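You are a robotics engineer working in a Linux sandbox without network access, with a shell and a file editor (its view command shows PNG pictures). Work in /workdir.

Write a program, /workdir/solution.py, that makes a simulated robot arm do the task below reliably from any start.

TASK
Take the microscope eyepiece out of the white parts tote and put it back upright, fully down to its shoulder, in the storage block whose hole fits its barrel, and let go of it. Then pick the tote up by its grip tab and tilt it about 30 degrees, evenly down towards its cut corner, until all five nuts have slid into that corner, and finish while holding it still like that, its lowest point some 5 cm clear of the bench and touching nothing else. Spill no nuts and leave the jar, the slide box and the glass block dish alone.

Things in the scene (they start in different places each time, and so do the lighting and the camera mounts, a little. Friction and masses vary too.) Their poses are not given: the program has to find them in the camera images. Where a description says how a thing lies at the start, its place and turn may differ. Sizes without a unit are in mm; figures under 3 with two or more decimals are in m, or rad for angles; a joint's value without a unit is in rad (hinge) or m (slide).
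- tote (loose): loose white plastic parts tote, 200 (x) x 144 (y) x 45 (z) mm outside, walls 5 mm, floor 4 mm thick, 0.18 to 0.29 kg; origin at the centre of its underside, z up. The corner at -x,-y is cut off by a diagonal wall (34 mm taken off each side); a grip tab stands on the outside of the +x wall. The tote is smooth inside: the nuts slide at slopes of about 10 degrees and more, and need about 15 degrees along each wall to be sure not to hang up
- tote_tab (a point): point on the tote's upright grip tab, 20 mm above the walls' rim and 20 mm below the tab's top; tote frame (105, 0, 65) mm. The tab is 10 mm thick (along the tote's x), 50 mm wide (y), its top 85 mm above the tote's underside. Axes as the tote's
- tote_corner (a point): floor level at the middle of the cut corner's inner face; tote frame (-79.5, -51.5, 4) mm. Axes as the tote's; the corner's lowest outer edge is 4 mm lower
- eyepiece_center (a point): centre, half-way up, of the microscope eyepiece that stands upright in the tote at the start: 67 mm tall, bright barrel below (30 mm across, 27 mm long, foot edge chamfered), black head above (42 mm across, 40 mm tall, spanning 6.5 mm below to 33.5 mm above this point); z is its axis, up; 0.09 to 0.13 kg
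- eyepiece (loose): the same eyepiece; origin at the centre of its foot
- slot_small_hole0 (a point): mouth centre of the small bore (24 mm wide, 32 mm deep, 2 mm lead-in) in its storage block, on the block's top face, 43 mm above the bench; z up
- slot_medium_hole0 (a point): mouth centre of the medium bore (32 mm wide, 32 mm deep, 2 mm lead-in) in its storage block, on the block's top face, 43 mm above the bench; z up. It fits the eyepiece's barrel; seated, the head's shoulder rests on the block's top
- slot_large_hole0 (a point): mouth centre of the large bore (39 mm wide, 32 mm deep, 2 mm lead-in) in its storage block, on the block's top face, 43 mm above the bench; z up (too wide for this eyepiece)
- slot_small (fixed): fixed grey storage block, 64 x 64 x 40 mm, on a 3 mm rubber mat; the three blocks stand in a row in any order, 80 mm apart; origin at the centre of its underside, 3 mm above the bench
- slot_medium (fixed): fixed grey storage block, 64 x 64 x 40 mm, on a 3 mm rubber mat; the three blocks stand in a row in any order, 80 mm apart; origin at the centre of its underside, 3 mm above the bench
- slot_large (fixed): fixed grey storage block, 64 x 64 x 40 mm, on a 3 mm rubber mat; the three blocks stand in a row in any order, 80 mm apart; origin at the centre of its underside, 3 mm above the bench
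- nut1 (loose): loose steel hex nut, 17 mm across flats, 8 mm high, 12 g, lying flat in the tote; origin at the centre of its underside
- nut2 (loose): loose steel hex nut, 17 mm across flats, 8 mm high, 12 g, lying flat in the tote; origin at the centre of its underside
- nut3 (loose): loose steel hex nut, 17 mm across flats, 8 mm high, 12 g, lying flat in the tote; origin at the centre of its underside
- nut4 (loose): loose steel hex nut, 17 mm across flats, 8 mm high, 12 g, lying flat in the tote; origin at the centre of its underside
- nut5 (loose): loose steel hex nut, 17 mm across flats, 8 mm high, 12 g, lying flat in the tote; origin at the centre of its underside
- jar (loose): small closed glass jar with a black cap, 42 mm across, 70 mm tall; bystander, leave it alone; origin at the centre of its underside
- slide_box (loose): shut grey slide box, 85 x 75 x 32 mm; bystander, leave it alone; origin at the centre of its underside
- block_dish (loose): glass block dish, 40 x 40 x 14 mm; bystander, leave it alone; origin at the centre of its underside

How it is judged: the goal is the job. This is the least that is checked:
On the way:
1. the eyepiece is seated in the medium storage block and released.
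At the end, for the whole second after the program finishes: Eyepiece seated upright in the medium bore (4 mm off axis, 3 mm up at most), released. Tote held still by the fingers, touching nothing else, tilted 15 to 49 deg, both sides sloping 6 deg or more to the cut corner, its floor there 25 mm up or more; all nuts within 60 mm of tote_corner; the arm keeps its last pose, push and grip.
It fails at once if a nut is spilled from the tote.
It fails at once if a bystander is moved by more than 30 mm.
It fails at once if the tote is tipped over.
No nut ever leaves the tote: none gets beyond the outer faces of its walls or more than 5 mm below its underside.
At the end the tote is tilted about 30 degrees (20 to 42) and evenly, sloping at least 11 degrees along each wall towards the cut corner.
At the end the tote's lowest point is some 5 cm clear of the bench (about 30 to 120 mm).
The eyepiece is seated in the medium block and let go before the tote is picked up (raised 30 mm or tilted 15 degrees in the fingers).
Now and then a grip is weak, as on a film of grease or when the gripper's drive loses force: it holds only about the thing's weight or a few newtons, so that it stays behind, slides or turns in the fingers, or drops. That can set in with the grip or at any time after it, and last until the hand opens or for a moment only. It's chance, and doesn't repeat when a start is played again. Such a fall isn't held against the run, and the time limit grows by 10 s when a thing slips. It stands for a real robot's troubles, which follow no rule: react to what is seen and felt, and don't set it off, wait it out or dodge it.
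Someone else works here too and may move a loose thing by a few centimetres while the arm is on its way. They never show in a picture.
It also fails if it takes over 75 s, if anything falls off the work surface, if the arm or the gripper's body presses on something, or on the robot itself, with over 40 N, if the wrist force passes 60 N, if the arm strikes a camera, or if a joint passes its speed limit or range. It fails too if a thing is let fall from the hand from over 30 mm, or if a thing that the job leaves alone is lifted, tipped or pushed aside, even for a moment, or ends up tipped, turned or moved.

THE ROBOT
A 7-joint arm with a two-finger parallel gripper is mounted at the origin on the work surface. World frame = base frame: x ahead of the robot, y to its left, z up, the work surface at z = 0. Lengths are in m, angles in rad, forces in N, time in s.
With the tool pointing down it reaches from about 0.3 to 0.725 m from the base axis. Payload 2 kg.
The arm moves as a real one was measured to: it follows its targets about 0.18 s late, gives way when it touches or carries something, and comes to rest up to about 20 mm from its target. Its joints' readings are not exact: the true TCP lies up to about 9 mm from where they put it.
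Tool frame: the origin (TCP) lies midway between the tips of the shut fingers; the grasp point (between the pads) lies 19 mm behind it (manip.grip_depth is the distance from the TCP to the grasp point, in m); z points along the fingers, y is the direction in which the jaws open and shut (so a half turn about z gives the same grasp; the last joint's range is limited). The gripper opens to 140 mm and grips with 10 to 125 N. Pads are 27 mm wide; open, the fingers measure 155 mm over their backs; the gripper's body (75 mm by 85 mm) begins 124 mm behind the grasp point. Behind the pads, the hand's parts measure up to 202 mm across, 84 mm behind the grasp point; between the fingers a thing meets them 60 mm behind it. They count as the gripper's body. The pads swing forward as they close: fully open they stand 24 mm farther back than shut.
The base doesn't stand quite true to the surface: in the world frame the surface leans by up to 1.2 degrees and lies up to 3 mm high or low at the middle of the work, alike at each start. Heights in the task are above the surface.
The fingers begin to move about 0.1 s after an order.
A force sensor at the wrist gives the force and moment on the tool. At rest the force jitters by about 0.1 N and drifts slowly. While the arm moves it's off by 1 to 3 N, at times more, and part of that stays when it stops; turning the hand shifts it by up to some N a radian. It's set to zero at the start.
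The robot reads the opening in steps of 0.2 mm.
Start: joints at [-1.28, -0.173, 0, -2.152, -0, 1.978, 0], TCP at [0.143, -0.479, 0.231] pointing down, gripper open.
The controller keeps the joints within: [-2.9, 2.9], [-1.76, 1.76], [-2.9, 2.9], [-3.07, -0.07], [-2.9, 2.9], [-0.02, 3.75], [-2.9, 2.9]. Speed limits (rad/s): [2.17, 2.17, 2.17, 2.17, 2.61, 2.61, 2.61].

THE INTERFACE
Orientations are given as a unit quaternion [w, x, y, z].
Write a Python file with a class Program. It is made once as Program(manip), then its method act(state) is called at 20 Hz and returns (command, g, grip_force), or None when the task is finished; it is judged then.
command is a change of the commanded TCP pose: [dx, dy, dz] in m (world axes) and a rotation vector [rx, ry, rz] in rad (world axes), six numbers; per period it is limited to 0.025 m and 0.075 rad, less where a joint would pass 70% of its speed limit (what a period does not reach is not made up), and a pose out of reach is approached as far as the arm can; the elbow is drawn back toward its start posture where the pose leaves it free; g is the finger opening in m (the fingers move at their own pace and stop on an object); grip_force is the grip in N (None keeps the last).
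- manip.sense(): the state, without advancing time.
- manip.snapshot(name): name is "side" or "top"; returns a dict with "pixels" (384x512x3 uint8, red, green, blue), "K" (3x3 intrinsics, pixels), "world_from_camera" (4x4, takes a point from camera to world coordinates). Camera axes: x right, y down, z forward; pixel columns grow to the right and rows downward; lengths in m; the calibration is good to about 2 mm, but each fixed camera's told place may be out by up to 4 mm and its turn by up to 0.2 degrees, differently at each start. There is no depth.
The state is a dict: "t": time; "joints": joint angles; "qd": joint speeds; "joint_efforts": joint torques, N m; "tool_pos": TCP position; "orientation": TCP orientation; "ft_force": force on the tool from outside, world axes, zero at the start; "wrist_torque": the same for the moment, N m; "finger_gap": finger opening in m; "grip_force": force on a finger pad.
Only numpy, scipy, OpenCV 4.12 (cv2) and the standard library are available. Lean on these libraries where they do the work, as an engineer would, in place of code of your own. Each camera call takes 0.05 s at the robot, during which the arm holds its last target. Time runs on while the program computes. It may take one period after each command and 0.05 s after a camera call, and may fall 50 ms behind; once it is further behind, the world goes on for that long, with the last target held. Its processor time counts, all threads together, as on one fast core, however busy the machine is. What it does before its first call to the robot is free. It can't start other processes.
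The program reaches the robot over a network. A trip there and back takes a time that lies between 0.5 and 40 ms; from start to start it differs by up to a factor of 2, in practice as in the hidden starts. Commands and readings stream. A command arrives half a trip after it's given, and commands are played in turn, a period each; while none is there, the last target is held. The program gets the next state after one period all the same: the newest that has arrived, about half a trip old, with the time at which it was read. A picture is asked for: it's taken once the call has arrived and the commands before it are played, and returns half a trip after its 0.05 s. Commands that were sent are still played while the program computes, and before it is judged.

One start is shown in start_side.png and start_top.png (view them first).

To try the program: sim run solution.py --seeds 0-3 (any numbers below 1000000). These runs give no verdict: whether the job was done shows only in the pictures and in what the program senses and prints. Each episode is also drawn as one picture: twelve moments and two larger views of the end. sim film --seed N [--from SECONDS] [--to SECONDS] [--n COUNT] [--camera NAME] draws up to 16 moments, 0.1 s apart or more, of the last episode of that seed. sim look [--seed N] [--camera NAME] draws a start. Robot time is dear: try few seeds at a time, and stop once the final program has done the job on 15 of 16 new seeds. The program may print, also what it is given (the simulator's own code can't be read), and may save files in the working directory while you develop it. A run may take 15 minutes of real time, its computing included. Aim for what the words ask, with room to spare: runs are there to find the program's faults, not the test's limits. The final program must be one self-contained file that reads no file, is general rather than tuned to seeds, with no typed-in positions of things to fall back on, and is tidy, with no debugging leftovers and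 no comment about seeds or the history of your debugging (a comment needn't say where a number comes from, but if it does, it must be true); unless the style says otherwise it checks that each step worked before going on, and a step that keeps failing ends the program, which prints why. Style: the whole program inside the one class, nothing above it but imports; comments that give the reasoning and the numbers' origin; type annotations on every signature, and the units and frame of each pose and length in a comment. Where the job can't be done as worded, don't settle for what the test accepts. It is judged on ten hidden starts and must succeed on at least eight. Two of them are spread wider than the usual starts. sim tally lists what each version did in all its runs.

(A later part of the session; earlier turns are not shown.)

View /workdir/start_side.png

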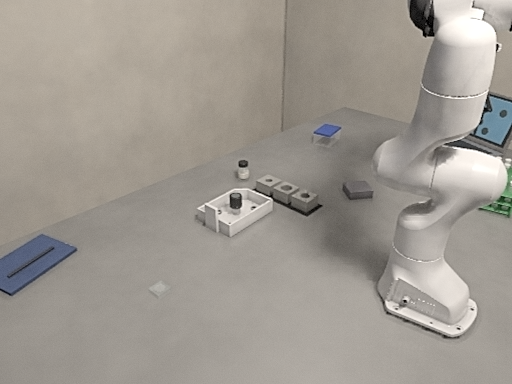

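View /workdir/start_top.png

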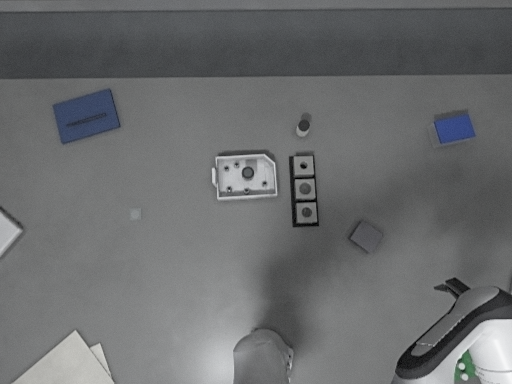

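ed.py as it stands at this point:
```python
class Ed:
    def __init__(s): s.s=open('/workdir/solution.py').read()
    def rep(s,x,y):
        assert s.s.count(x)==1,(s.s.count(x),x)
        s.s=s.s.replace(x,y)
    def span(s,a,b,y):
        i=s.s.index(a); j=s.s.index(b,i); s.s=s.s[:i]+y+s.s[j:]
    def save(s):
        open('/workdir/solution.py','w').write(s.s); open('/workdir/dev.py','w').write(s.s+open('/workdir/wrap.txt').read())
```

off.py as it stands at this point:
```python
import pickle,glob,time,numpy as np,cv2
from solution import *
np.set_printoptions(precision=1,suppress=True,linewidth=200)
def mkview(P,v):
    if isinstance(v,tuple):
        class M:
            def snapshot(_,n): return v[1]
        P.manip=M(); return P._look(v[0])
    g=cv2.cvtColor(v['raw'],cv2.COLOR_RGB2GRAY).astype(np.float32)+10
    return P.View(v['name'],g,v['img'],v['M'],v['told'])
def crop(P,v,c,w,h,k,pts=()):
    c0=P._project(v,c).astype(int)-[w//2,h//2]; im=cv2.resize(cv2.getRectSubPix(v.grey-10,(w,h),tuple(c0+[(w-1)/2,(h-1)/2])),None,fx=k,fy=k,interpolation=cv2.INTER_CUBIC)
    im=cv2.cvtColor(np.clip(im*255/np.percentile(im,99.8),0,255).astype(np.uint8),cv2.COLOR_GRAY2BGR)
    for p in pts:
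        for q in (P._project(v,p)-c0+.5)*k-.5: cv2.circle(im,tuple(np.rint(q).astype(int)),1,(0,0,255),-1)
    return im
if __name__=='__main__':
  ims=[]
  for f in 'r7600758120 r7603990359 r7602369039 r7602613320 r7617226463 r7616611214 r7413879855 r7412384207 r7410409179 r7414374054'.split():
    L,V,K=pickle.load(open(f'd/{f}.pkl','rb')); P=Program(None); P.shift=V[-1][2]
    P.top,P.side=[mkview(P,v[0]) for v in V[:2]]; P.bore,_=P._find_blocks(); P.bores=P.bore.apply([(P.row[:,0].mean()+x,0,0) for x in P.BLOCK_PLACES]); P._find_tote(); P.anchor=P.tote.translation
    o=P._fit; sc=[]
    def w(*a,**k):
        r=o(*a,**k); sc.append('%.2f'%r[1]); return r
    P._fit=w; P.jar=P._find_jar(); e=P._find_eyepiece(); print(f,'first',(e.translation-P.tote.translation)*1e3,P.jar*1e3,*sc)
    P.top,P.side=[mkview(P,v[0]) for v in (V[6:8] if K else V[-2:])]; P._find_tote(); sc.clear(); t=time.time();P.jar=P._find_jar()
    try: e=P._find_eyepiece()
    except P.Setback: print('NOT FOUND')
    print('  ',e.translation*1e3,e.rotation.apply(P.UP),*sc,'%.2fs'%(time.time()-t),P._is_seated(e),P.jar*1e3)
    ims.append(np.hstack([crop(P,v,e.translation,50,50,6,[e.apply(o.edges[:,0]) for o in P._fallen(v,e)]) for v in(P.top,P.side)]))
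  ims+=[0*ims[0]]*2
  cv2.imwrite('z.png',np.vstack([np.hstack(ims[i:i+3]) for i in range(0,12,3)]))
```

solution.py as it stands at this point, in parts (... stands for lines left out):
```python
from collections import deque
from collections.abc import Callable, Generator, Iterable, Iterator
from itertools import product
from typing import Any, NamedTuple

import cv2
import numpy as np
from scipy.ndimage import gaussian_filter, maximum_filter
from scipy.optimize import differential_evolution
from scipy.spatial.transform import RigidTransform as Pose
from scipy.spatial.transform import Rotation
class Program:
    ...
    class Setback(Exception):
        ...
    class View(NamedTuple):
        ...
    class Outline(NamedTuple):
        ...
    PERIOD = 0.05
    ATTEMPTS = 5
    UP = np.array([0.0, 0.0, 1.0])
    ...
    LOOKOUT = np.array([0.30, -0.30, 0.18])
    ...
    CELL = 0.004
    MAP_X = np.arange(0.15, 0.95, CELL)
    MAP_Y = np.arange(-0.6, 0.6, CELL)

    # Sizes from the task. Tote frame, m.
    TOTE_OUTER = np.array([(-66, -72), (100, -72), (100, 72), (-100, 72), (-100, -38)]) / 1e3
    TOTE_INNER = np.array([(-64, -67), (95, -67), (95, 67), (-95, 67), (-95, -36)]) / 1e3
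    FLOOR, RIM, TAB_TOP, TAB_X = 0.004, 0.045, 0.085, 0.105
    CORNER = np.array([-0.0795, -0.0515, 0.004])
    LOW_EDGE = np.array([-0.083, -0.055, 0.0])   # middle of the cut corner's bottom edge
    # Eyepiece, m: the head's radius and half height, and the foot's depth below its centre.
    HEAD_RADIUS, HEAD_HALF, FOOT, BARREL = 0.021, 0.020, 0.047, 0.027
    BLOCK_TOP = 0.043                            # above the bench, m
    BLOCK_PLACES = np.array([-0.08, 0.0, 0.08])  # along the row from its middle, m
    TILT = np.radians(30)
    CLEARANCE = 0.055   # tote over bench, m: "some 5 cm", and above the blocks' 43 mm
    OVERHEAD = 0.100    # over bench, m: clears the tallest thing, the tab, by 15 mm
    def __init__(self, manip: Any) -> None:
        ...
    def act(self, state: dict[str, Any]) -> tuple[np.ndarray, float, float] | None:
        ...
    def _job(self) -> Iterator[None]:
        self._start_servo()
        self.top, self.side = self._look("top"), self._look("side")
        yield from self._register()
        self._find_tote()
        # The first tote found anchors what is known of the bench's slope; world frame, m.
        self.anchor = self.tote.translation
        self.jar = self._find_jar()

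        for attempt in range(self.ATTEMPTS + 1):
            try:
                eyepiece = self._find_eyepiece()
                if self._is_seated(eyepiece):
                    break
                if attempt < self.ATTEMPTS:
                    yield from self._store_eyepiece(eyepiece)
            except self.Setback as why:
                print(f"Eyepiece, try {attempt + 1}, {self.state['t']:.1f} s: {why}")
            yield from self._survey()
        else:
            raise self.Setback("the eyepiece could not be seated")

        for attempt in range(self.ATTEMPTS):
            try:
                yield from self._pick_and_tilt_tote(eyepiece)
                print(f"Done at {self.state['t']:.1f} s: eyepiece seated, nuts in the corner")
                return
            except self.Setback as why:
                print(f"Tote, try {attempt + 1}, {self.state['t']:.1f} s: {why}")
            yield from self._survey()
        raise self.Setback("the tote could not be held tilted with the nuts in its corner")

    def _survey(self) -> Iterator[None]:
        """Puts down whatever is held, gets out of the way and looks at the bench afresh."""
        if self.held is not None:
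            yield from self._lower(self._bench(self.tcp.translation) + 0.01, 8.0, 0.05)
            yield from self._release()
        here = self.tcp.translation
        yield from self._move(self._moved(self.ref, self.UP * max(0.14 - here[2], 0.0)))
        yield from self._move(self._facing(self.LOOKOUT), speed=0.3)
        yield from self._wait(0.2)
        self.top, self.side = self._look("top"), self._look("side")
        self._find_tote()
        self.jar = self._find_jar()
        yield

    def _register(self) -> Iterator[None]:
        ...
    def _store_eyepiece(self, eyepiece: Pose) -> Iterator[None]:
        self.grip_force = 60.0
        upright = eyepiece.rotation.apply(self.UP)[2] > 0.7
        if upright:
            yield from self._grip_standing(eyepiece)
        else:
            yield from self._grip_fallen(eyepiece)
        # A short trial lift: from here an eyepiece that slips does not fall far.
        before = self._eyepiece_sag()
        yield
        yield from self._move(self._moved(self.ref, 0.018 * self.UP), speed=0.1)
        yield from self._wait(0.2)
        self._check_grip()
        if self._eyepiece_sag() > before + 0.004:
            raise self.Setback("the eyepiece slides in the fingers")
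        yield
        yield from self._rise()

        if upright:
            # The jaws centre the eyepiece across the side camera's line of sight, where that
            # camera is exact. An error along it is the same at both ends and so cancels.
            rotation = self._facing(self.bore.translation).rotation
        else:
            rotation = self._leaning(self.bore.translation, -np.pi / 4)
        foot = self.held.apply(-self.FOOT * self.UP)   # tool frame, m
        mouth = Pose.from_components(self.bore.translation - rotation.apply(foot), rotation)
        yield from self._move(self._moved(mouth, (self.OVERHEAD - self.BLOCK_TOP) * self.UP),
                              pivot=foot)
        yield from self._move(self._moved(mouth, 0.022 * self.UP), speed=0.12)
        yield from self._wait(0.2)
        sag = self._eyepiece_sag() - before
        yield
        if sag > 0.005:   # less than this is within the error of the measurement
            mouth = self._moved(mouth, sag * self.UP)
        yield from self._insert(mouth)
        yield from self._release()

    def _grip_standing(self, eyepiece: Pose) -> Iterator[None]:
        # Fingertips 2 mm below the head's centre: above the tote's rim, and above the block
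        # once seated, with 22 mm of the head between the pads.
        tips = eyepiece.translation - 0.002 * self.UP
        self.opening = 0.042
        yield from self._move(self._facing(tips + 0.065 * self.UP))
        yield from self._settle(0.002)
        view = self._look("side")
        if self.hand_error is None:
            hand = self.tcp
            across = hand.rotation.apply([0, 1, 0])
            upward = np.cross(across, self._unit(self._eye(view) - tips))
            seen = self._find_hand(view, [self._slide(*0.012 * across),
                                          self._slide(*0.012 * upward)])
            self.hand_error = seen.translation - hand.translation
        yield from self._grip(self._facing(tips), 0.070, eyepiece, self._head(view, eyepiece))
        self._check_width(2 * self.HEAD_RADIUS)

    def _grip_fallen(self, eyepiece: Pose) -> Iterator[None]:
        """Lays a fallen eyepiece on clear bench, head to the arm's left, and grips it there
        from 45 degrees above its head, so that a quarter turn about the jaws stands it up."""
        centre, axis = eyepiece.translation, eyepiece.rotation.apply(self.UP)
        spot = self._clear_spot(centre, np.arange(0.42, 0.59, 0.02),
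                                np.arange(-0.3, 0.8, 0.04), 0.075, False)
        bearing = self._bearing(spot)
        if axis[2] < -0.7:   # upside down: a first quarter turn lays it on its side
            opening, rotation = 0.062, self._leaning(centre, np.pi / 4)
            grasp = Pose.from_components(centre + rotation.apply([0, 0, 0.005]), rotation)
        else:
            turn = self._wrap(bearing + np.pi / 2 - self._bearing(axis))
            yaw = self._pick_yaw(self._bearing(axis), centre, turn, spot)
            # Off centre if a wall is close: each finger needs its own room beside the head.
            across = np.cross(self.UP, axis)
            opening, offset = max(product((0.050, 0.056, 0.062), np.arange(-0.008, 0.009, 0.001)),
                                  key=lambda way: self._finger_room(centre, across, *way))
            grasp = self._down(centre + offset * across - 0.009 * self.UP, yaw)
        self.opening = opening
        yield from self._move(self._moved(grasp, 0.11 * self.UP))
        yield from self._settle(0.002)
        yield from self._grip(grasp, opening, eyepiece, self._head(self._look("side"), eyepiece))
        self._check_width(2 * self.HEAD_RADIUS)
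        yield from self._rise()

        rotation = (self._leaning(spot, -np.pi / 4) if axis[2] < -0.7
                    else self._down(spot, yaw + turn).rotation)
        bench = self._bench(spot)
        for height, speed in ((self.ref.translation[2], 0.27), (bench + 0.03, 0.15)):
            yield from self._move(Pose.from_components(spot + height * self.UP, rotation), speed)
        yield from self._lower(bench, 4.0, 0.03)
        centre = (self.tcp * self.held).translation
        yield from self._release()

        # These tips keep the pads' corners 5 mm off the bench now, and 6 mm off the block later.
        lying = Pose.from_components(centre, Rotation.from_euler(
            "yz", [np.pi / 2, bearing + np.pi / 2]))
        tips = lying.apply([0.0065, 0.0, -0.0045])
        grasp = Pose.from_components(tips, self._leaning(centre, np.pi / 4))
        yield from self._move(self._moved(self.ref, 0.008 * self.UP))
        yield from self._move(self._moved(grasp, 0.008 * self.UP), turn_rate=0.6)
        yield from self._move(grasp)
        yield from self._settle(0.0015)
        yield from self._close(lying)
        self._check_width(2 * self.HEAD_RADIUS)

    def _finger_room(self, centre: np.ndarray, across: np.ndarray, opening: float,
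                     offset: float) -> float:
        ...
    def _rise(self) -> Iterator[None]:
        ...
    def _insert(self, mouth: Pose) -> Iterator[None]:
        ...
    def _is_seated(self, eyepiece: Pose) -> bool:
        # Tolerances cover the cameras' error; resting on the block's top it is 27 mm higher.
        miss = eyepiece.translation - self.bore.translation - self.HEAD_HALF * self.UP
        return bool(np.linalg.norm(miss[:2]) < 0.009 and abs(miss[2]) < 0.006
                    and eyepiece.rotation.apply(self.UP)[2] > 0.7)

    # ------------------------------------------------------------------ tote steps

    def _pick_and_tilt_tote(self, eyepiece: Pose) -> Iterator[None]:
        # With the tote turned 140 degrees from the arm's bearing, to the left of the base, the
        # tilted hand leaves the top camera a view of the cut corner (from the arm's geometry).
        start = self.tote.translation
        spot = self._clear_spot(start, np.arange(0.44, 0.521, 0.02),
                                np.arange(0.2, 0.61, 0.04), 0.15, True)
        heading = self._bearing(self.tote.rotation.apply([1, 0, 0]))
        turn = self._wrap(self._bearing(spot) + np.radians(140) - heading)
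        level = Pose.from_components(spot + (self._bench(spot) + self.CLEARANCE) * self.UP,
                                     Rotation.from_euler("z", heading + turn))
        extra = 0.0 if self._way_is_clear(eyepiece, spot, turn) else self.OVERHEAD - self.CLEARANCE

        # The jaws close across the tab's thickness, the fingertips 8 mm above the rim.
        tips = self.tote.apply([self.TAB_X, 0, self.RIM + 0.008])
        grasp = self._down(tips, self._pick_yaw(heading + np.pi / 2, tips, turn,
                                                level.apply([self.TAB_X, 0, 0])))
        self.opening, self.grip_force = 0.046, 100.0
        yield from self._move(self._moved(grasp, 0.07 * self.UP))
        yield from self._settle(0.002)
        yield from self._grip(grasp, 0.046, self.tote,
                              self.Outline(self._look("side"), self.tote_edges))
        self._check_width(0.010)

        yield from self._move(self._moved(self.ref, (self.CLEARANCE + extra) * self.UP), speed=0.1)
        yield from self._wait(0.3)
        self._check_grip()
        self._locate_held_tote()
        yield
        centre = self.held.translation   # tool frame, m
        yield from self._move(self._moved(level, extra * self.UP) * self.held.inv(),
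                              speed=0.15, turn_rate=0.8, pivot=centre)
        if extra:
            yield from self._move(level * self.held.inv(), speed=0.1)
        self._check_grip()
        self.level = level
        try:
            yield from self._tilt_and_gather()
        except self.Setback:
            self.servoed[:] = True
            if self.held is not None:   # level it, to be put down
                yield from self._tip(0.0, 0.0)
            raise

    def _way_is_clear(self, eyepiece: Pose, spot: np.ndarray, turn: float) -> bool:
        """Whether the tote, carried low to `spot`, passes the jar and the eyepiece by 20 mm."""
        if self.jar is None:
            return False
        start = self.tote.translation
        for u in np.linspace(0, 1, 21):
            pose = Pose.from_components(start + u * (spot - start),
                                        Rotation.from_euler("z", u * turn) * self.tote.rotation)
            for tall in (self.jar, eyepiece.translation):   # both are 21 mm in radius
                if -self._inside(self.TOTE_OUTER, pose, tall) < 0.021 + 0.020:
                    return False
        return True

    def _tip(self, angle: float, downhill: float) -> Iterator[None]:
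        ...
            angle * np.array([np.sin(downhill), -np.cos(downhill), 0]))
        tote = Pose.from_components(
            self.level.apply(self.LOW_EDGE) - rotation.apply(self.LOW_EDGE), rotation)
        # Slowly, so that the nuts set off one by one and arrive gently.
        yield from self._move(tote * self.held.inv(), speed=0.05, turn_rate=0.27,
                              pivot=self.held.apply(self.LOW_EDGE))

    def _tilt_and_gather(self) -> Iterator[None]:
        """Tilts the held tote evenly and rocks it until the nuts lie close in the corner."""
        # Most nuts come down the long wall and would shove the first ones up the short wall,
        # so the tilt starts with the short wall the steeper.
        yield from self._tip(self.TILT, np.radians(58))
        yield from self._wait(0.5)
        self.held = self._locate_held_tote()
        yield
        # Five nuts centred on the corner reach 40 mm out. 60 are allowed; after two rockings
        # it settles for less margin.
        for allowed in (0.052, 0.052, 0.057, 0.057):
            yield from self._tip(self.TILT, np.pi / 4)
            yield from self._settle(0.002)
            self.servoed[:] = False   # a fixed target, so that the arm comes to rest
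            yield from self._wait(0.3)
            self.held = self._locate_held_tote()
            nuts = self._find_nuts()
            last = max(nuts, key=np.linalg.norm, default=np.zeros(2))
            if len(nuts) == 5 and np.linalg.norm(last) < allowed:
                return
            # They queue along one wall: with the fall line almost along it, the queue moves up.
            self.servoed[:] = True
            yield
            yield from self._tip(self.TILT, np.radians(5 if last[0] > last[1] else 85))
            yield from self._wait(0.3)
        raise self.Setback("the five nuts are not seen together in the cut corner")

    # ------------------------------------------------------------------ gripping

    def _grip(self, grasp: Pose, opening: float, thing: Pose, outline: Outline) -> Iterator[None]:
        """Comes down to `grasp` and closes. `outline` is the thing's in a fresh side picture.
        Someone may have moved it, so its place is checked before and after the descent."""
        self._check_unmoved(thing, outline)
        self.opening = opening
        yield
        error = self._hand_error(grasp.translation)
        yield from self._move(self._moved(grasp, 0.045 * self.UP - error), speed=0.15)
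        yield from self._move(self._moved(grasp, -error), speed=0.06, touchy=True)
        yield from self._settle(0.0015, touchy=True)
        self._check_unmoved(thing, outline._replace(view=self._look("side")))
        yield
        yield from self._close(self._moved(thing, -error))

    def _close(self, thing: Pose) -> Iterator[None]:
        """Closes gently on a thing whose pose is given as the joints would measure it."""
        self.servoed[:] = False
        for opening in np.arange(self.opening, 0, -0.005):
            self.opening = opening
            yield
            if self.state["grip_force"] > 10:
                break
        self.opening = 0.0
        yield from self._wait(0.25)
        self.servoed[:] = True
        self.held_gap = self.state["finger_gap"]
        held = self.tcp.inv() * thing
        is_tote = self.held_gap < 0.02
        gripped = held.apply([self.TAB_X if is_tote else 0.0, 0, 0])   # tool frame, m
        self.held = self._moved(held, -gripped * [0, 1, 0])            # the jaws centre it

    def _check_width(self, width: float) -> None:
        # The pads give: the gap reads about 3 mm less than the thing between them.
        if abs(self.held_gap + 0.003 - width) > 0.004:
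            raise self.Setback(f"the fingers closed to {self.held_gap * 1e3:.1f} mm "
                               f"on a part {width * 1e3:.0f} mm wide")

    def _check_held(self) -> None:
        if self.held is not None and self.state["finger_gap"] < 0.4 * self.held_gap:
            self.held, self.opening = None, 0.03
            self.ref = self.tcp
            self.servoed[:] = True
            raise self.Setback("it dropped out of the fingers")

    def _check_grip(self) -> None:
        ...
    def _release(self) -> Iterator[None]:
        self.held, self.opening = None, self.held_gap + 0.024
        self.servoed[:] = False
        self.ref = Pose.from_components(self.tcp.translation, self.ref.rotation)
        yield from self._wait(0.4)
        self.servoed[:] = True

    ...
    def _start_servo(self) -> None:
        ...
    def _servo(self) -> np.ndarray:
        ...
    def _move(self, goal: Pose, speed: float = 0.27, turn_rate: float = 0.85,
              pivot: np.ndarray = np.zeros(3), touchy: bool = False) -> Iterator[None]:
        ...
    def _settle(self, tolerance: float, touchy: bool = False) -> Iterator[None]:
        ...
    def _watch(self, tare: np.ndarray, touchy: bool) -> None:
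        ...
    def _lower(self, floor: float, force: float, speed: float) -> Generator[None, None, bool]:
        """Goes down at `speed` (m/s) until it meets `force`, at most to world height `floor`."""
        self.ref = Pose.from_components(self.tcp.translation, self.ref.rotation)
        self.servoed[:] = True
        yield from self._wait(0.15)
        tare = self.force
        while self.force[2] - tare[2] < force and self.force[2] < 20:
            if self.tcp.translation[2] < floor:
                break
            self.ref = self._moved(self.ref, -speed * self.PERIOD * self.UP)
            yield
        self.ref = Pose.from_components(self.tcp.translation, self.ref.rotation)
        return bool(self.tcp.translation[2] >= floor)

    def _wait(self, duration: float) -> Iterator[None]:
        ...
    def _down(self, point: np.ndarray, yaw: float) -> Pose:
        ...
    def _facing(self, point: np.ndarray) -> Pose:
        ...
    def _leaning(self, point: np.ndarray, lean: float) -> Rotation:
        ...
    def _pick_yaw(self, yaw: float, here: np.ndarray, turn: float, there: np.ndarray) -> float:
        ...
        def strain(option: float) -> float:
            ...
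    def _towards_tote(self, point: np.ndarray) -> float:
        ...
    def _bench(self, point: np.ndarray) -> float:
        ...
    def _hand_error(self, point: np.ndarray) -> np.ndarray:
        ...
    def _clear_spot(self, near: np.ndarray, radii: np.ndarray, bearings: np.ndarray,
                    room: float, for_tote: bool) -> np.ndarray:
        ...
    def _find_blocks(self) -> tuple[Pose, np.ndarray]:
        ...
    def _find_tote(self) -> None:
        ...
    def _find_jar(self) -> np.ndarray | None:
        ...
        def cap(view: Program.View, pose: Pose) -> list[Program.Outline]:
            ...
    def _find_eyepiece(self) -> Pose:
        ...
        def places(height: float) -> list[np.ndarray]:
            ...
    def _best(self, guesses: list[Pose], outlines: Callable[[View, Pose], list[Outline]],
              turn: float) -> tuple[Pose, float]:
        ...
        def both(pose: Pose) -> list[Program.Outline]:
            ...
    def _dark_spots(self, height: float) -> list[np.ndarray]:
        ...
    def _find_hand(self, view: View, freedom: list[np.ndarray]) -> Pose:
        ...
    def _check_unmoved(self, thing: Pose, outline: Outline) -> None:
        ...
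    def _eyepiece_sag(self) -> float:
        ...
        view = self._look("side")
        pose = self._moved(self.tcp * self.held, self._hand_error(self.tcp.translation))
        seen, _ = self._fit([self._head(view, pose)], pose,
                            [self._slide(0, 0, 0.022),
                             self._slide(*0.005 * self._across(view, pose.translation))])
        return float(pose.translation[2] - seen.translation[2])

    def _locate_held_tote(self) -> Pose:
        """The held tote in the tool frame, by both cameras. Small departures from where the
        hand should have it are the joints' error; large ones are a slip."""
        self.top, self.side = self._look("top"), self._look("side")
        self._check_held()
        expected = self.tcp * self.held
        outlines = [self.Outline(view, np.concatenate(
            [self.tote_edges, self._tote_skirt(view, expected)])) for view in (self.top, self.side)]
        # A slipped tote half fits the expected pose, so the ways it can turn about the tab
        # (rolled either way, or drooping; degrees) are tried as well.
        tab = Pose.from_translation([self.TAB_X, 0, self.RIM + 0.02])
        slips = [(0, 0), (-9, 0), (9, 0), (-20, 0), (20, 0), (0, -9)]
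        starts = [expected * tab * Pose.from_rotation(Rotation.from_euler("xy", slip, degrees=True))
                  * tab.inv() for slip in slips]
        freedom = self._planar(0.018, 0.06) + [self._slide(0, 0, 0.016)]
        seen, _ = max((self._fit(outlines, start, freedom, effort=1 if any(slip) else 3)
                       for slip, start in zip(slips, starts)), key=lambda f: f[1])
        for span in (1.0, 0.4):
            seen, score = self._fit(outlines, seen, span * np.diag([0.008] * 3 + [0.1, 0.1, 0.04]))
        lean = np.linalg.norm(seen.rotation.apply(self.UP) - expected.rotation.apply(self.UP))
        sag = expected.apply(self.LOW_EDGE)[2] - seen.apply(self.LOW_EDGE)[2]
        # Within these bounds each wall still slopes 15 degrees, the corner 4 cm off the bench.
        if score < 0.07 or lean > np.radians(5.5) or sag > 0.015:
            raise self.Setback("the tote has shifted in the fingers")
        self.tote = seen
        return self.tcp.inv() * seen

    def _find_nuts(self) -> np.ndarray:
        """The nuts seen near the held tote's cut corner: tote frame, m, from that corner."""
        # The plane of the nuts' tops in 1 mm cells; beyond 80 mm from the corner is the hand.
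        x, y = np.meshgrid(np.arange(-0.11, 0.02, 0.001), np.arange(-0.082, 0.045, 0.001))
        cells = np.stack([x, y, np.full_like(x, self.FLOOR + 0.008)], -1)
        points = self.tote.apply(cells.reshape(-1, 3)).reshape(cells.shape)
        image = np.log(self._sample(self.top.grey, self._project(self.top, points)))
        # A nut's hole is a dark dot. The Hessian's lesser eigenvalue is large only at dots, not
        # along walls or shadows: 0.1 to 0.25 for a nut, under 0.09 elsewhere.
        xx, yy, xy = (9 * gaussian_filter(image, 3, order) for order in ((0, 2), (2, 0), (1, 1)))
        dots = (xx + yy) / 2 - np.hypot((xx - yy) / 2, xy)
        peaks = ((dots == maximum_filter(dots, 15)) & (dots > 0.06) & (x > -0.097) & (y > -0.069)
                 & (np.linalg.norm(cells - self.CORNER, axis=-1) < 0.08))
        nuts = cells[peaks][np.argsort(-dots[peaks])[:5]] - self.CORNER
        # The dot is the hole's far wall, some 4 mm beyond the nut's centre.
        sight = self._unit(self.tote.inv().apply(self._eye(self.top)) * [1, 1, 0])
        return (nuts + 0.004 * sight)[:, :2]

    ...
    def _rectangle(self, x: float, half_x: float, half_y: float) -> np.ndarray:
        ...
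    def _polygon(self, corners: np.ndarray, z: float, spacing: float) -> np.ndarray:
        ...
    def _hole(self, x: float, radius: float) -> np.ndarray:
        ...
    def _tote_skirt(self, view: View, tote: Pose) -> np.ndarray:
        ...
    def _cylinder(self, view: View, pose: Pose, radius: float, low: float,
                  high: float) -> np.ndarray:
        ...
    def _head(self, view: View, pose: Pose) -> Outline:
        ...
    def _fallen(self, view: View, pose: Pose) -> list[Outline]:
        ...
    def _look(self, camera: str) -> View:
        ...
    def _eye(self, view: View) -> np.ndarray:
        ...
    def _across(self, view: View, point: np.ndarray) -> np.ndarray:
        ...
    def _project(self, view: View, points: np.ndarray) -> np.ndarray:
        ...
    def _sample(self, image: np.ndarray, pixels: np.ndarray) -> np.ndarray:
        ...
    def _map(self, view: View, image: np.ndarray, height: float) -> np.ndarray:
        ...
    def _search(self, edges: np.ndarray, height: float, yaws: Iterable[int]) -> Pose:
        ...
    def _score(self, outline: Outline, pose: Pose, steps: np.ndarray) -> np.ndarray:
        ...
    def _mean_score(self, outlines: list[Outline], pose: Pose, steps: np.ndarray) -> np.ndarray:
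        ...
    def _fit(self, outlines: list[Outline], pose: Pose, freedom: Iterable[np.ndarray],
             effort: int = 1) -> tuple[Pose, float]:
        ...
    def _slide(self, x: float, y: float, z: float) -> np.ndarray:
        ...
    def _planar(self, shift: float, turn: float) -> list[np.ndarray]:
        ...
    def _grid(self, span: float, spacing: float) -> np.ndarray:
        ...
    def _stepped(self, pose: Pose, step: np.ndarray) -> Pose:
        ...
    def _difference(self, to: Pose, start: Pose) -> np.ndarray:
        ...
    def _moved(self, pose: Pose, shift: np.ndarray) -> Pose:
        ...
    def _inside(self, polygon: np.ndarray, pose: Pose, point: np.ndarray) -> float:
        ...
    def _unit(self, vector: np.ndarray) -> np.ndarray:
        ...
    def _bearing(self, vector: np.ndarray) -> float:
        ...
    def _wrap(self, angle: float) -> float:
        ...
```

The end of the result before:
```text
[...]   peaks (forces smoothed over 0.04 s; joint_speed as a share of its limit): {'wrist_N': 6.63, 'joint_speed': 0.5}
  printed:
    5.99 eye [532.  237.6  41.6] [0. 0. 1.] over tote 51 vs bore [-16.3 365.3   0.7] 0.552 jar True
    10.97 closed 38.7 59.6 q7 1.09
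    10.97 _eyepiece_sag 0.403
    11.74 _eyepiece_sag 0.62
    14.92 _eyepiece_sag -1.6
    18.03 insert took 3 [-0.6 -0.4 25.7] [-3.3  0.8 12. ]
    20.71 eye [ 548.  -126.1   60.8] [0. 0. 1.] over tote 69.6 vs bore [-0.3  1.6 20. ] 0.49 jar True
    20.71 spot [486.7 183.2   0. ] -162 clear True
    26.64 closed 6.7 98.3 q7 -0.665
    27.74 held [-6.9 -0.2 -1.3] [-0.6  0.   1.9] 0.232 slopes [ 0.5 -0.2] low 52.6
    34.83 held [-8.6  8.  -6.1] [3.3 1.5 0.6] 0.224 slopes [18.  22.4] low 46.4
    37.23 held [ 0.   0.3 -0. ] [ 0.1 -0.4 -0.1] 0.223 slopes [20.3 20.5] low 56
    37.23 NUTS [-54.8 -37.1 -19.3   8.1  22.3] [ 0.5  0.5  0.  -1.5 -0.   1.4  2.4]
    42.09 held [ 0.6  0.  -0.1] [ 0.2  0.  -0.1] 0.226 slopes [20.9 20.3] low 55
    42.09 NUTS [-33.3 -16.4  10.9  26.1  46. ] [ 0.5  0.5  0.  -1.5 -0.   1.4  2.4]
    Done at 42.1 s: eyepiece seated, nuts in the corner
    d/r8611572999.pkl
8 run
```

```bash
cd /workdir; python3 - <<'E'
from ed import *
e=Ed()
# --- grip with trial lift and regrip on the spot
e.span("    def _grip(self","    def _close(",'''    def _grip(self, grasp: Pose, opening: float, thing: Pose, outline: Outline, width: float,
              trial: Callable[[], Iterator[None]]) -> Iterator[None]:
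        """Comes down to `grasp`, closes on a part `width` (m) wide and lifts it by `trial`.

        `outline` is the thing's in a fresh side picture. Someone may have moved it, so its
        place is checked before and after the descent. If the grip proves weak, the thing is
        put back and gripped again on the spot.
        """
        self._check_unmoved(thing, outline)
        self.opening = opening
        yield
        error = self._hand_error(grasp.translation)
        grasp = self._moved(grasp, -error)
        yield from self._move(self._moved(grasp, 0.045 * self.UP), speed=0.15)
        for tries_left in (2, 1, 0):
            yield from self._move(grasp, speed=0.06, touchy=True)
            yield from self._settle(0.0015, touchy=True)
            self._check_unmoved(thing, outline._replace(view=self._look("side")))
            yield
            yield from self._close(self._moved(thing, -error), width)
            try:
                yield from trial()
                return
            except self.Setback as why:
                if self.held is None or not tries_left:
                    raise
                print(f"Gripping again, {self.state['t']:.1f} s: {why}")
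            yield from self._lower(grasp.translation[2] + 0.001, 5.0, 0.05)
            yield from self._release()

''')
e.span("    def _close(","    def _check_held",'''    def _close(self, thing: Pose, width: float) -> Iterator[None]:
        """Closes gently on a thing, whose pose is given as the joints would measure it."""
        self.servoed[:] = False
        for opening in np.arange(self.opening, 0, -0.005):
            self.opening = opening
            yield
            if self.state["grip_force"] > 10:
                break
        self.opening = 0.0
        yield from self._wait(0.25)
        self.servoed[:] = True
        self.held_gap = self.state["finger_gap"]
        held = self.tcp.inv() * thing
        gripped = held.apply([self.TAB_X if width == self.TAB_THICKNESS else 0.0, 0, 0])
        self.held = self._moved(held, -gripped * [0, 1, 0])   # the jaws centre what they grip
        # The pads give: in a firm grip the gap reads about 3 mm less than the part.
        if abs(self.held_gap + 0.002 - width) > 0.004:
            raise self.Setback(f"the fingers closed to {self.held_gap * 1e3:.1f} mm "
                               f"on a part {width * 1e3:.0f} mm wide")

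    def _lift(self, height: float, speed: float) -> Iterator[None]:
        """Raises what is held by `height` (m), stopping at once if the grip fades."""
        for _ in chain(self._move(self._moved(self.ref, height * self.UP), speed),
                       self._wait(0.25)):
            self._check_grip()
            yield

''')
e.rep("import product","import chain, product")
e.rep("FLOOR, RIM, TAB_TOP, TAB_X = 0.004, 0.045, 0.085, 0.105","FLOOR, RIM, TAB_TOP, TAB_X, TAB_THICKNESS = 0.004, 0.045, 0.085, 0.105, 0.010")
e.span("        # A short trial lift","        yield from self._rise()\n\n        if upright","")
e.rep("        sag = self._eyepiece_sag() - before\n","        sag = self._eyepiece_sag() - self.sag_when_gripped\n")
e.rep('''        yield from self._grip(self._facing(tips), 0.070, eyepiece, self._head(view, eyepiece))
        self._check_width(2 * self.HEAD_RADIUS)
''','''        yield from self._grip(self._facing(tips), 0.070, eyepiece, self._head(view, eyepiece),
                              2 * self.HEAD_RADIUS, self._try_eyepiece)

    def _try_eyepiece(self) -> Iterator[None]:
        """A short lift, from which an eyepiece that slips does not fall far."""
        self.sag_when_gripped = self._eyepiece_sag()
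        yield
        yield from self._lift(0.016, 0.1)
        if self._eyepiece_sag() > self.sag_when_gripped + 0.004:
            raise self.Setback("the eyepiece slides in the fingers")
        yield
''')
e.rep('''        yield from self._grip(grasp, opening, eyepiece, self._head(self._look("side"), eyepiece))
        self._check_width(2 * self.HEAD_RADIUS)
''','''        yield from self._grip(grasp, opening, eyepiece, self._head(self._look("side"), eyepiece),
                              2 * self.HEAD_RADIUS, self._try_eyepiece)
''')
e.rep('''        yield from self._close(lying)
        self._check_width(2 * self.HEAD_RADIUS)
''','''        yield from self._close(lying, 2 * self.HEAD_RADIUS)
        yield from self._try_eyepiece()
''')
e.span("        yield from self._grip(grasp, 0.046","        centre = self.held.translation",'''        yield from self._grip(grasp, 0.046, self.tote,
                              self.Outline(self._look("side"), self.tote_edges),
                              self.TAB_THICKNESS, self._try_tote)

        if extra:
            yield from self._move(self._moved(self.ref, extra * self.UP), speed=0.1)
''')
e.rep('''    def _way_is_clear''','''    def _try_tote(self) -> Iterator[None]:
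        yield from self._lift(self.CLEARANCE, 0.1)
        self._locate_held_tote()
        yield

    def _way_is_clear''')
e.rep('''        self.ref = Pose.from_components(self.tcp.translation, self.ref.rotation)
        self.servoed[:] = True
        yield from self._wait(0.15)
''','''        self._stop_vertically()
        self.servoed[:] = True
        yield from self._wait(0.15)
''')
e.rep('''        self.ref = Pose.from_components(self.tcp.translation, self.ref.rotation)
        return bool(self.tcp.translation[2] >= floor)
''','''        self._stop_vertically()
        return bool(self.tcp.translation[2] >= floor)

    def _stop_vertically(self) -> None:
        self.ref = self._moved(self.ref, self.UP * (self.tcp.translation - self.ref.translation))
''')
# --- held tote: keep the survey's pictures and tote, wider search
e.span("    def _locate_held_tote","    def _find_nuts",'''    def _locate_held_tote(self) -> tuple[Pose, View]:
        """The held tote by both cameras, and the top picture. Small departures from where the
        hand should have it are the joints' error; large ones are a slip."""
        views = self._look("top"), self._look("side")
        self._check_held()
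        expected = self.tcp * self.held
        outlines = [self.Outline(view, np.concatenate(
            [self.tote_edges, self._tote_skirt(view, expected)])) for view in views]
        # The joints' error at the grip and here can add up to some 25 mm.
        shifts = np.concatenate([self._grid(0.027, 0.003) + self._slide(0, 0, z)
                                 for z in np.arange(-0.015, 0.007, 0.003)])
        rough = self._stepped(expected, shifts[self._mean_score(outlines, expected, shifts).argmax()])
        fits = [self._fit(outlines, rough, np.diag([0.006] * 3 + [0.06] * 3))]
        # A slipped tote half fits the expected pose, so the ways it can turn about the tab
        # (rolled either way, or drooping; degrees) are tried as well.
        tab = Pose.from_translation([self.TAB_X, 0, self.RIM + 0.02])
        for slip in ((0, 0), (-9, 0), (9, 0), (-20, 0), (20, 0), (0, -9)):
            turn = Pose.from_rotation(Rotation.from_euler("xy", slip, degrees=True))
            fits.append(self._fit(outlines, expected * tab * turn * tab.inv(),
                                  self._planar(0.02, 0.06) + [self._slide(0, 0, 0.016)]))
        seen, _ = max(fits, key=lambda f: f[1])
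        for span in (1.0, 0.4):
            seen, score = self._fit(outlines, seen, span * np.diag([0.008] * 3 + [0.1, 0.1, 0.04]))
        lean = np.linalg.norm(seen.rotation.apply(self.UP) - expected.rotation.apply(self.UP))
        sag = expected.apply(self.LOW_EDGE)[2] - seen.apply(self.LOW_EDGE)[2]
        # Within these bounds each wall still slopes 15 degrees and the corner is 37 mm up.
        # A held tote, half hidden by the arm, scores 0.13 to 0.28.
        if score < 0.07 or lean > np.radians(5.5) or sag > 0.018:
            raise self.Setback("the tote has shifted in the fingers")
        return seen, views[0]

''')
e.rep("def _find_nuts(self) ->","def _find_nuts(self, tote: Pose, top: View) ->")
e.rep('''        points = self.tote.apply(cells.reshape(-1, 3)).reshape(cells.shape)
        image = np.log(self._sample(self.top.grey, self._project(self.top, points)))''','''        points = tote.apply(cells.reshape(-1, 3)).reshape(cells.shape)
        image = np.log(self._sample(top.grey, self._project(top, points)))''')
e.rep("self._unit(self.tote.inv().apply(self._eye(self.top)) * [1, 1, 0])","self._unit(tote.inv().apply(self._eye(top)) * [1, 1, 0])")
e.span("    def _tilt_and_gather","    # ------------------------------------------------------------------ gripping",'''    def _tilt_and_gather(self) -> Generator[None, None, bool]:
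        """Tilts the held tote evenly and rocks it until the nuts lie close in the corner.
        Ends at the even tilt either way, and tells whether they do."""
        even = np.pi / 4
        # Most nuts come down the long wall and would shove the first ones up the short wall,
        # so the tilt starts with the short wall a little the steeper.
        yield from self._tip(self.TILT, even + np.radians(8))
        yield from self._wait(0.5)
        self.held = self.tcp.inv() * self._locate_held_tote()[0]
        yield
        # Five nuts in a row centred on the corner reach 40 mm out, but the row may stick to one
        # side. In trials a swing of the fall line by 20 degrees left it there, and one of 40
        # sent it over to the other side; the swing is adjusted by what each rocking does.
        swing, side = np.radians(30), 0.0
        for rockings in range(self.ATTEMPTS + 1):
            if rockings:
                self.servoed[:] = True
                yield
                yield from self._tip(self.TILT, even + side * swing)
                yield from self._wait(0.4)
            yield from self._tip(self.TILT, even)
            yield from self._settle(0.002)
            self.servoed[:] = False   # a fixed target, so that the arm comes to rest
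            yield from self._wait(0.3)
            tote, top = self._locate_held_tote()
            self.held = self.tcp.inv() * tote
            nuts = self._find_nuts(tote, top)
            last = max(nuts, key=np.linalg.norm, default=np.zeros(2))
            # 60 mm are allowed. The margin shrinks after three rockings, or near the 75 s limit.
            pressed = rockings >= 3 or self.state["t"] > 65
            if len(nuts) == 5 and np.linalg.norm(last) < (0.059 if pressed else 0.053):
                return True
            previous, side = side, np.copysign(1.0, last[1] - last[0])
            swing += previous * side * np.radians(4)
        return False

''')
e.rep("def _pick_and_tilt_tote(self, eyepiece: Pose) -> Iterator[None]:","def _pick_and_tilt_tote(self, eyepiece: Pose) -> Generator[None, None, bool]:\n        \"\"\"Ends holding the tote tilted, and tells whether the nuts are in its corner.\"\"\"")
e.rep("            yield from self._tilt_and_gather()","            return (yield from self._tilt_and_gather())")
e.span("        for attempt in range(self.ATTEMPTS):","    def _survey",'''        for attempt in range(self.ATTEMPTS):
            try:
                gathered = yield from self._pick_and_tilt_tote(eyepiece)
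                break
            except self.Setback as why:
                print(f"Tote, try {attempt + 1}, {self.state['t']:.1f} s: {why}")
            yield from self._survey()
        else:
            raise self.Setback("the tote could not be held tilted")
        if not gathered:
            raise self.Setback("the five nuts are not seen together in the cut corner")
        print(f"Done at {self.state['t']:.1f} s: eyepiece seated, tote tilted, nuts in its corner")

''')
w=open('wrap.txt').read().replace("_find_nuts(s)","_find_nuts(s,*a)").replace("_find_nuts()","_find_nuts(*a)").replace("_close(s,t)","_close(s,*t)").replace("_close(t)","_close(*t)").replace("if o is None:","if o is None or (st['t']>73.5 and not hasattr(s,'_d') and not setattr(s,'_d',1)):").replace(",s.state['joints']); return r","); return r").replace("max(f[4] for f in s._F[-4:])","np.array([f[4] for f in s._F[-4:]])*100")
open('wrap.txt','w').write(w); e.save()
E
sim run dev.py --seeds 3,8,11,13,14,15,16,17 | grep -v -e drawn -e ' tote \[' -e _sag -e printed
```

```text
seed 3: ran (45.38 s, 2.61 s of it while the program computed)
  peaks (forces smoothed over 0.04 s; joint_speed as a share of its limit): {'wrist_N': 10.27, 'joint_speed': 0.43}
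    7.03 eye [584.1  86.1  45.3] [0. 0. 1.] over tote 51 vs bore [-21.5 178.5   4.5] [59.1 59.1 30.6 24.2] jar True
    11.44 closed 38.7 59.4 q7 0.887
    18.12 insert took 3.3 [-0.6  0.1 26.3] [-2.7 -0.2  8.1]
    21.07 eye [606.6 -92.7  60.8] [0. 0. 1.] over tote 66 vs bore [ 0.9 -0.3 20. ] [49.6 35.2 30.8 29.3] jar True
    21.07 spot [486.7 183.2   0. ] 176 clear True
    27.83 closed 6.52 98 q7 1.93
    28.88 held [-8.3 -0.2 -0.4] [-1.1  0.7  0.9] 0.157 slopes [-0.  -1.2] low 56.4
    36.50 held [-8.2 17.5 -6.9] [3.2 1.5 0.8] 0.2 slopes [20.2 20.9] low 44.9
    38.88 held [ 1.1 -0.1 -0.7] [ 0.1  0.1 -0.4] 0.197 slopes [20.6 20.8] low 55.4
    38.88 NUTS [-26.  -11.1  20.4  35.8  53.8]
    43.33 held [-0.7  0.4  0.8] [-0.  0.  0.] 0.189 slopes [20.4 20.8] low 56.7
    43.33 NUTS [-44.  -22.1  -9.   19.4  38.1]
    Done at 43.3 s: eyepiece seated, tote tilted, nuts in its corner
    d/r8810728137.pkl
seed 8: ran (43.02 s, 1.85 s of it while the program computed)
  peaks (forces smoothed over 0.04 s; joint_speed as a share of its limit): {'wrist_N': 10.14, 'joint_speed': 0.44}
    6.56 eye [569.4  83.4  45.5] [0. 0. 1.] over tote 51 vs bore [-38.8 341.8   2. ] [52.6 52.6 21.3 17.1] jar True
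    11.39 closed 38.9 53.8 q7 0.916
    11.39 !!WEAK
    Gripping again, 11.5 s: the grip has faded to 34 N
    13.95 closed 38.6 59.9 q7 0.907
    14.07 !!WEAK
    Gripping again, 14.2 s: the grip has faded to 27 N
    15.90 closed 38.6 59.9 q7 0.9
    15.90 !!WEAK
    23.63 insert took 3.7 [-0.1 -0.4 27.5] [-1.8  0.9  8.6]
    26.38 eye [ 610.7 -259.7   63.4] [0. 0. 1.] over tote 69 vs bore [ 2.5 -1.2 20. ] [44.5 28.4 27.8 24.2] jar True
    26.38 spot [509.6 103.3   0. ] 19.3 clear True
    33.08 closed 6.15 98.6 q7 -0.429
    34.12 held [-5.1  5.  -4.1] [0.  1.1 1.5] 0.252 slopes [0.6 0.6] low 48.8
    38.24 held [-10.7  11.2  -5.7] [1.4 1.  1. ] 0.174 slopes [19.4 22.6] low 46
    41.01 held [-0.5  0.3  0.6] [ 0.9 -0.1  0.3] 0.157 slopes [21.1 20. ] low 56.4
    41.01 NUTS [-50.  -31.6 -13.7   8.3  27. ]
    Done at 41.0 s: eyepiece seated, tote tilted, nuts in its corner
    d/r8810636223.pkl
seed 11: ran (41.45 s, 2.88 s of it while the program computed)
  peaks (forces smoothed over 0.04 s; joint_speed as a share of its limit): {'wrist_N': 6.46, 'joint_speed': 0.49}
    6.77 eye [532.7  65.   45.8] [0. 0. 1.] over tote 51 vs bore [-59.1 193.1   4.7] [54.1 54.1 21.9 21.3] jar True
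    12.45 closed 38.7 59.3 q7 0.898
    18.89 insert took 2.95 [-0.5 -1.5 26.4] [-2.3  0.1 12.2]
    21.73 eye [ 594.2 -126.9   61.1] [0. 0. 1.] over tote 66.1 vs bore [ 2.3  1.2 20. ] [32.2 30.4 27.3 34.4] jar True
    21.73 spot [431.2  87.4   0. ] -126 clear True
    29.32 closed 6.7 98.6 q7 -0.214
    30.38 held [-3.9  1.1  1.3] [-0.2 -0.2  0.6] 0.196 slopes [0.5 0.4] low 55.3
    36.74 held [-10.4   3.9  -0.8] [3.3 1.4 0. ] 0.18 slopes [20.7 21.3] low 49.8
    39.47 held [-0.3  0.1 -0.2] [-0.   0.   0.7] 0.196 slopes [20.5 20.8] low 55.7
    39.47 NUTS [-45.9 -28.  -11.4  18.   21.7]
    Done at 39.5 s: eyepiece seated, tote tilted, nuts in its corner
    d/r8806581737.pkl
seed 13: ran (41.96 s, 1.82 s of it while the program computed)
  peaks (forces smoothed over 0.04 s; joint_speed as a share of its limit): {'wrist_N': 10.2, 'joint_speed': 0.46}
    6.62 eye [492.1 264.4  44.9] [0. 0. 1.] over tote 51 vs bore [-134.5  508.1    1.5] [50.1 50.1 16.9 16.3] jar True
    13.46 closed 38.4 59.8 q7 1.16
    21.38 insert took 3.25 [-2.1  1.4 24.2] [-2.5  1.2  8.4]
    24.18 eye [ 627.2 -246.8   63.4] [0. 0. 1.] over tote 69.7 vs bore [ 0.7 -3.1 20. ] [45.9 29.7 26.4 16.7] jar True
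    24.18 spot [509.6 103.3   0. ] 2.7 clear True
    31.45 closed 5.97 98.6 q7 -0.281
    32.50 held [-9.8  2.  -2.6] [-0.4  1.9  0.9] 0.246 slopes [0.8 1.2] low 48.9
    37.34 held [-12.2   9.   -6.2] [1.8 1.4 1.1] 0.214 slopes [19.7 22.6] low 45.4
    39.96 held [ 0.4  0.1 -0.4] [0.3 0.2 0.2] 0.184 slopes [21.4 20.3] low 53.8
    39.96 NUTS [-36.8 -20.5   7.1  23.4  27. ]
    Done at 40.0 s: eyepiece seated, tote tilted, nuts in its corner
    d/r8804397321.pkl
seed 14: ran (47.49 s, 0.76 s of it while the program computed)
  peaks (forces smoothed over 0.04 s; joint_speed as a share of its limit): {'wrist_N': 7.19, 'joint_speed': 0.27}
    5.69 eye [527.6 109.7  44.3] [0. 0. 1.] over tote 51 vs bore [-14.7 457.3  -0.2] [42.5 42.5 27.7 23.1] jar True
    8.95 unmoved near 0.31 far 0.34 before 0.30 [ 15. -15.]
    11.62 unmoved near 0.30 far 0.36 before 0.30 [ 18. -18.]
    Eyepiece, try 1, 11.6 s: it is no longer where it was seen
    14.56 eye [527.5 109.4  44.2] [0. 0. 1.] over tote 51 vs bore [-14.7 457.   -0.3] [42.  42.  27.2 22.4] jar True
    17.61 unmoved near 0.32 far 0.36 before 0.29 [ 15. -15.]
    19.27 unmoved near 0.31 far 0.36 before 0.29 [ 15. -15.]
    Eyepiece, try 2, 19.3 s: it is no longer where it was seen
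    22.22 eye [527.5 109.6  44.3] [0. 0. 1.] over tote 51 vs bore [-14.7 457.2  -0.1] [42.1 42.1 27.2 19.3] jar True
    25.27 unmoved near 0.31 far 0.34 before 0.30 [ 15. -15.]
    26.93 unmoved near 0.30 far 0.37 before 0.30 [ 15. -15.]
    Eyepiece, try 3, 26.9 s: it is no longer where it was seen
    29.88 eye [527.1 109.3  44.3] [0. 0. 1.] over tote 51 vs bore [-15.2 457.   -0.2] [42.5 42.5 27.2 19.3] jar True
    32.92 unmoved near 0.31 far 0.34 before 0.30 [ 18. -15.]
    34.59 unmoved near 0.30 far 0.36 before 0.30 [ 18. -18.]
    Eyepiece, try 4, 34.6 s: it is no longer where it was seen
    37.54 eye [527.2 109.6  44.4] [0. 0. 1.] over tote 51 vs bore [-15.1 457.3  -0.1] [42.4 42.4 27.1 19.8] jar True
    40.59 unmoved near 0.31 far 0.35 before 0.30 [ 18. -18.]
    42.26 unmoved near 0.30 far 0.36 before 0.30 [ 15. -15.]
    Eyepiece, try 5, 42.3 s: it is no longer where it was seen
    45.20 eye [527.  109.6  44.3] [0. 0. 1.] over tote 51 vs bore [-15.3 457.2  -0.2] [42.2 42.2 27.5 19.3] jar True
    Stopped at 46.2 s: the eyepiece could not be seated
    d/r8848606115.pkl
seed 15: ran (40.64 s, 1.87 s of it while the program computed)
  peaks (forces smoothed over 0.04 s; joint_speed as a share of its limit): {'wrist_N': 11.54, 'joint_speed': 0.51}
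    5.83 eye [522.9 102.5  45.8] [0. 0. 1.] over tote 51 vs bore [-40.6 242.1   4.6] [47.4 47.4 25.3 19.8] jar True
    11.62 closed 40.5 25.3 q7 0.958
    Gripping again, 11.7 s: the grip has faded to 22 N
    13.47 closed 38.7 59.2 q7 0.958
    20.36 insert took 3.25 [-2.5  0.4 26.7] [-3.3  0.9  9.7]
    23.11 eye [ 562.4 -138.5   61.2] [0. 0. 1.] over tote 66.3 vs bore [-1.1  1.  20. ] [43.7 31.4 25.6 23.7] jar True
    23.11 spot [499.7 143.7   0. ] -109 clear True
    29.47 closed 6.7 98.7 q7 0.0466
    30.52 held [-2.8  1.3  0.7] [0.3 0.2 2.1] 0.231 slopes [-0.   0.1] low 53.9
    36.57 held [-6.2  5.8 -2.1] [2.6 1.7 0.9] 0.217 slopes [20.1 21.9] low 49.1
    38.64 held [-0.1  0.1 -0.4] [-0.4  0.3  0.3] 0.216 slopes [20.7 21.3] low 54.2
    38.64 NUTS [-47.7 -29.2 -13.4  15.4  30.6]
    Done at 38.6 s: eyepiece seated, tote tilted, nuts in its corner
    d/r8858975245.pkl
seed 16: ran (37.99 s, 1.93 s of it while the program computed)
  peaks (forces smoothed over 0.04 s; joint_speed as a share of its limit): {'wrist_N': 7.88, 'joint_speed': 0.32}
    5.56 eye [537.7 206.2  42.6] [0. 0. 1.] over tote 51 vs bore [ 36.2 388.4   0.7] [53.9 53.9 20.7 16.2] jar True
    10.87 closed 38.7 59.4 q7 1.07
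    17.95 insert took 2.9 [-0.3  0.5 25.3] [-2.4  0.6 12.3]
    20.46 eye [ 501.9 -181.    61.9] [0. 0. 1.] over tote 70.5 vs bore [ 0.4  1.1 20. ] [45.  32.4 27.9 20.6] jar True
    20.46 spot [509.6 103.3   0. ] -10 clear True
    28.16 closed 6.33 98.3 q7 -0.774
    29.21 held [-5.8  5.7 -4. ] [-0.8  0.4  1.9] 0.255 slopes [-0.3  0.9] low 51.4
    33.47 held [-8.3 10.7 -5. ] [1.3 1.6 1.9] 0.206 slopes [19.7 23. ] low 46
    36.01 held [ 0.5 -0.3  0.1] [ 0.4 -0.1 -0.8] 0.193 slopes [20.7 20.6] low 56.2
    36.01 NUTS [-41.2 -24.7 -24.2  -7.6  17.4]
    Done at 36.0 s: eyepiece seated, tote tilted, nuts in its corner
    d/r8856597319.pkl
seed 17: ran (37.84 s, 1.82 s of it while the program computed)
  peaks (forces smoothed over 0.04 s; joint_speed as a share of its limit): {'wrist_N': 10.82, 'joint_speed': 0.4}
    5.40 eye [604.7  49.8  45.2] [0. 0. 1.] over tote 51 vs bore [ 88.6 313.    2.2] [51.9 51.9 14.1 12.2] jar True
    10.85 closed 38.7 59.6 q7 0.833
    18.12 insert took 3.35 [-0.2 -0.3 26.1] [-2.5  1.1  9.3]
    20.55 eye [ 517.8 -262.7   63. ] [0. 0. 1.] over tote 68.8 vs bore [ 1.7  0.5 20. ] [48.  34.8 28.2 14.2] jar True
    20.55 spot [509.6 103.3   0. ] 84.3 clear True
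    26.79 closed 6.15 98.7 q7 0.694
    27.84 held [ 3.3  3.6 -3.9] [ 0.2 -0.3  1. ] 0.255 slopes [ 0.7 -0.5] low 49.5
    33.31 held [ -7.1  22.9 -10. ] [2.5 0.1 1.3] 0.212 slopes [19.1 21.2] low 43.7
    35.88 held [ 0.2 -0.  -1.2] [0.3 0.6 0.2] 0.197 slopes [21.1 20.9] low 54
    35.88 NUTS [-17.7   7.7  21.6  25.1  41.5]
    Done at 35.9 s: eyepiece seated, tote tilted, nuts in its corner
    d/r8856605322.pkl
8 run
```

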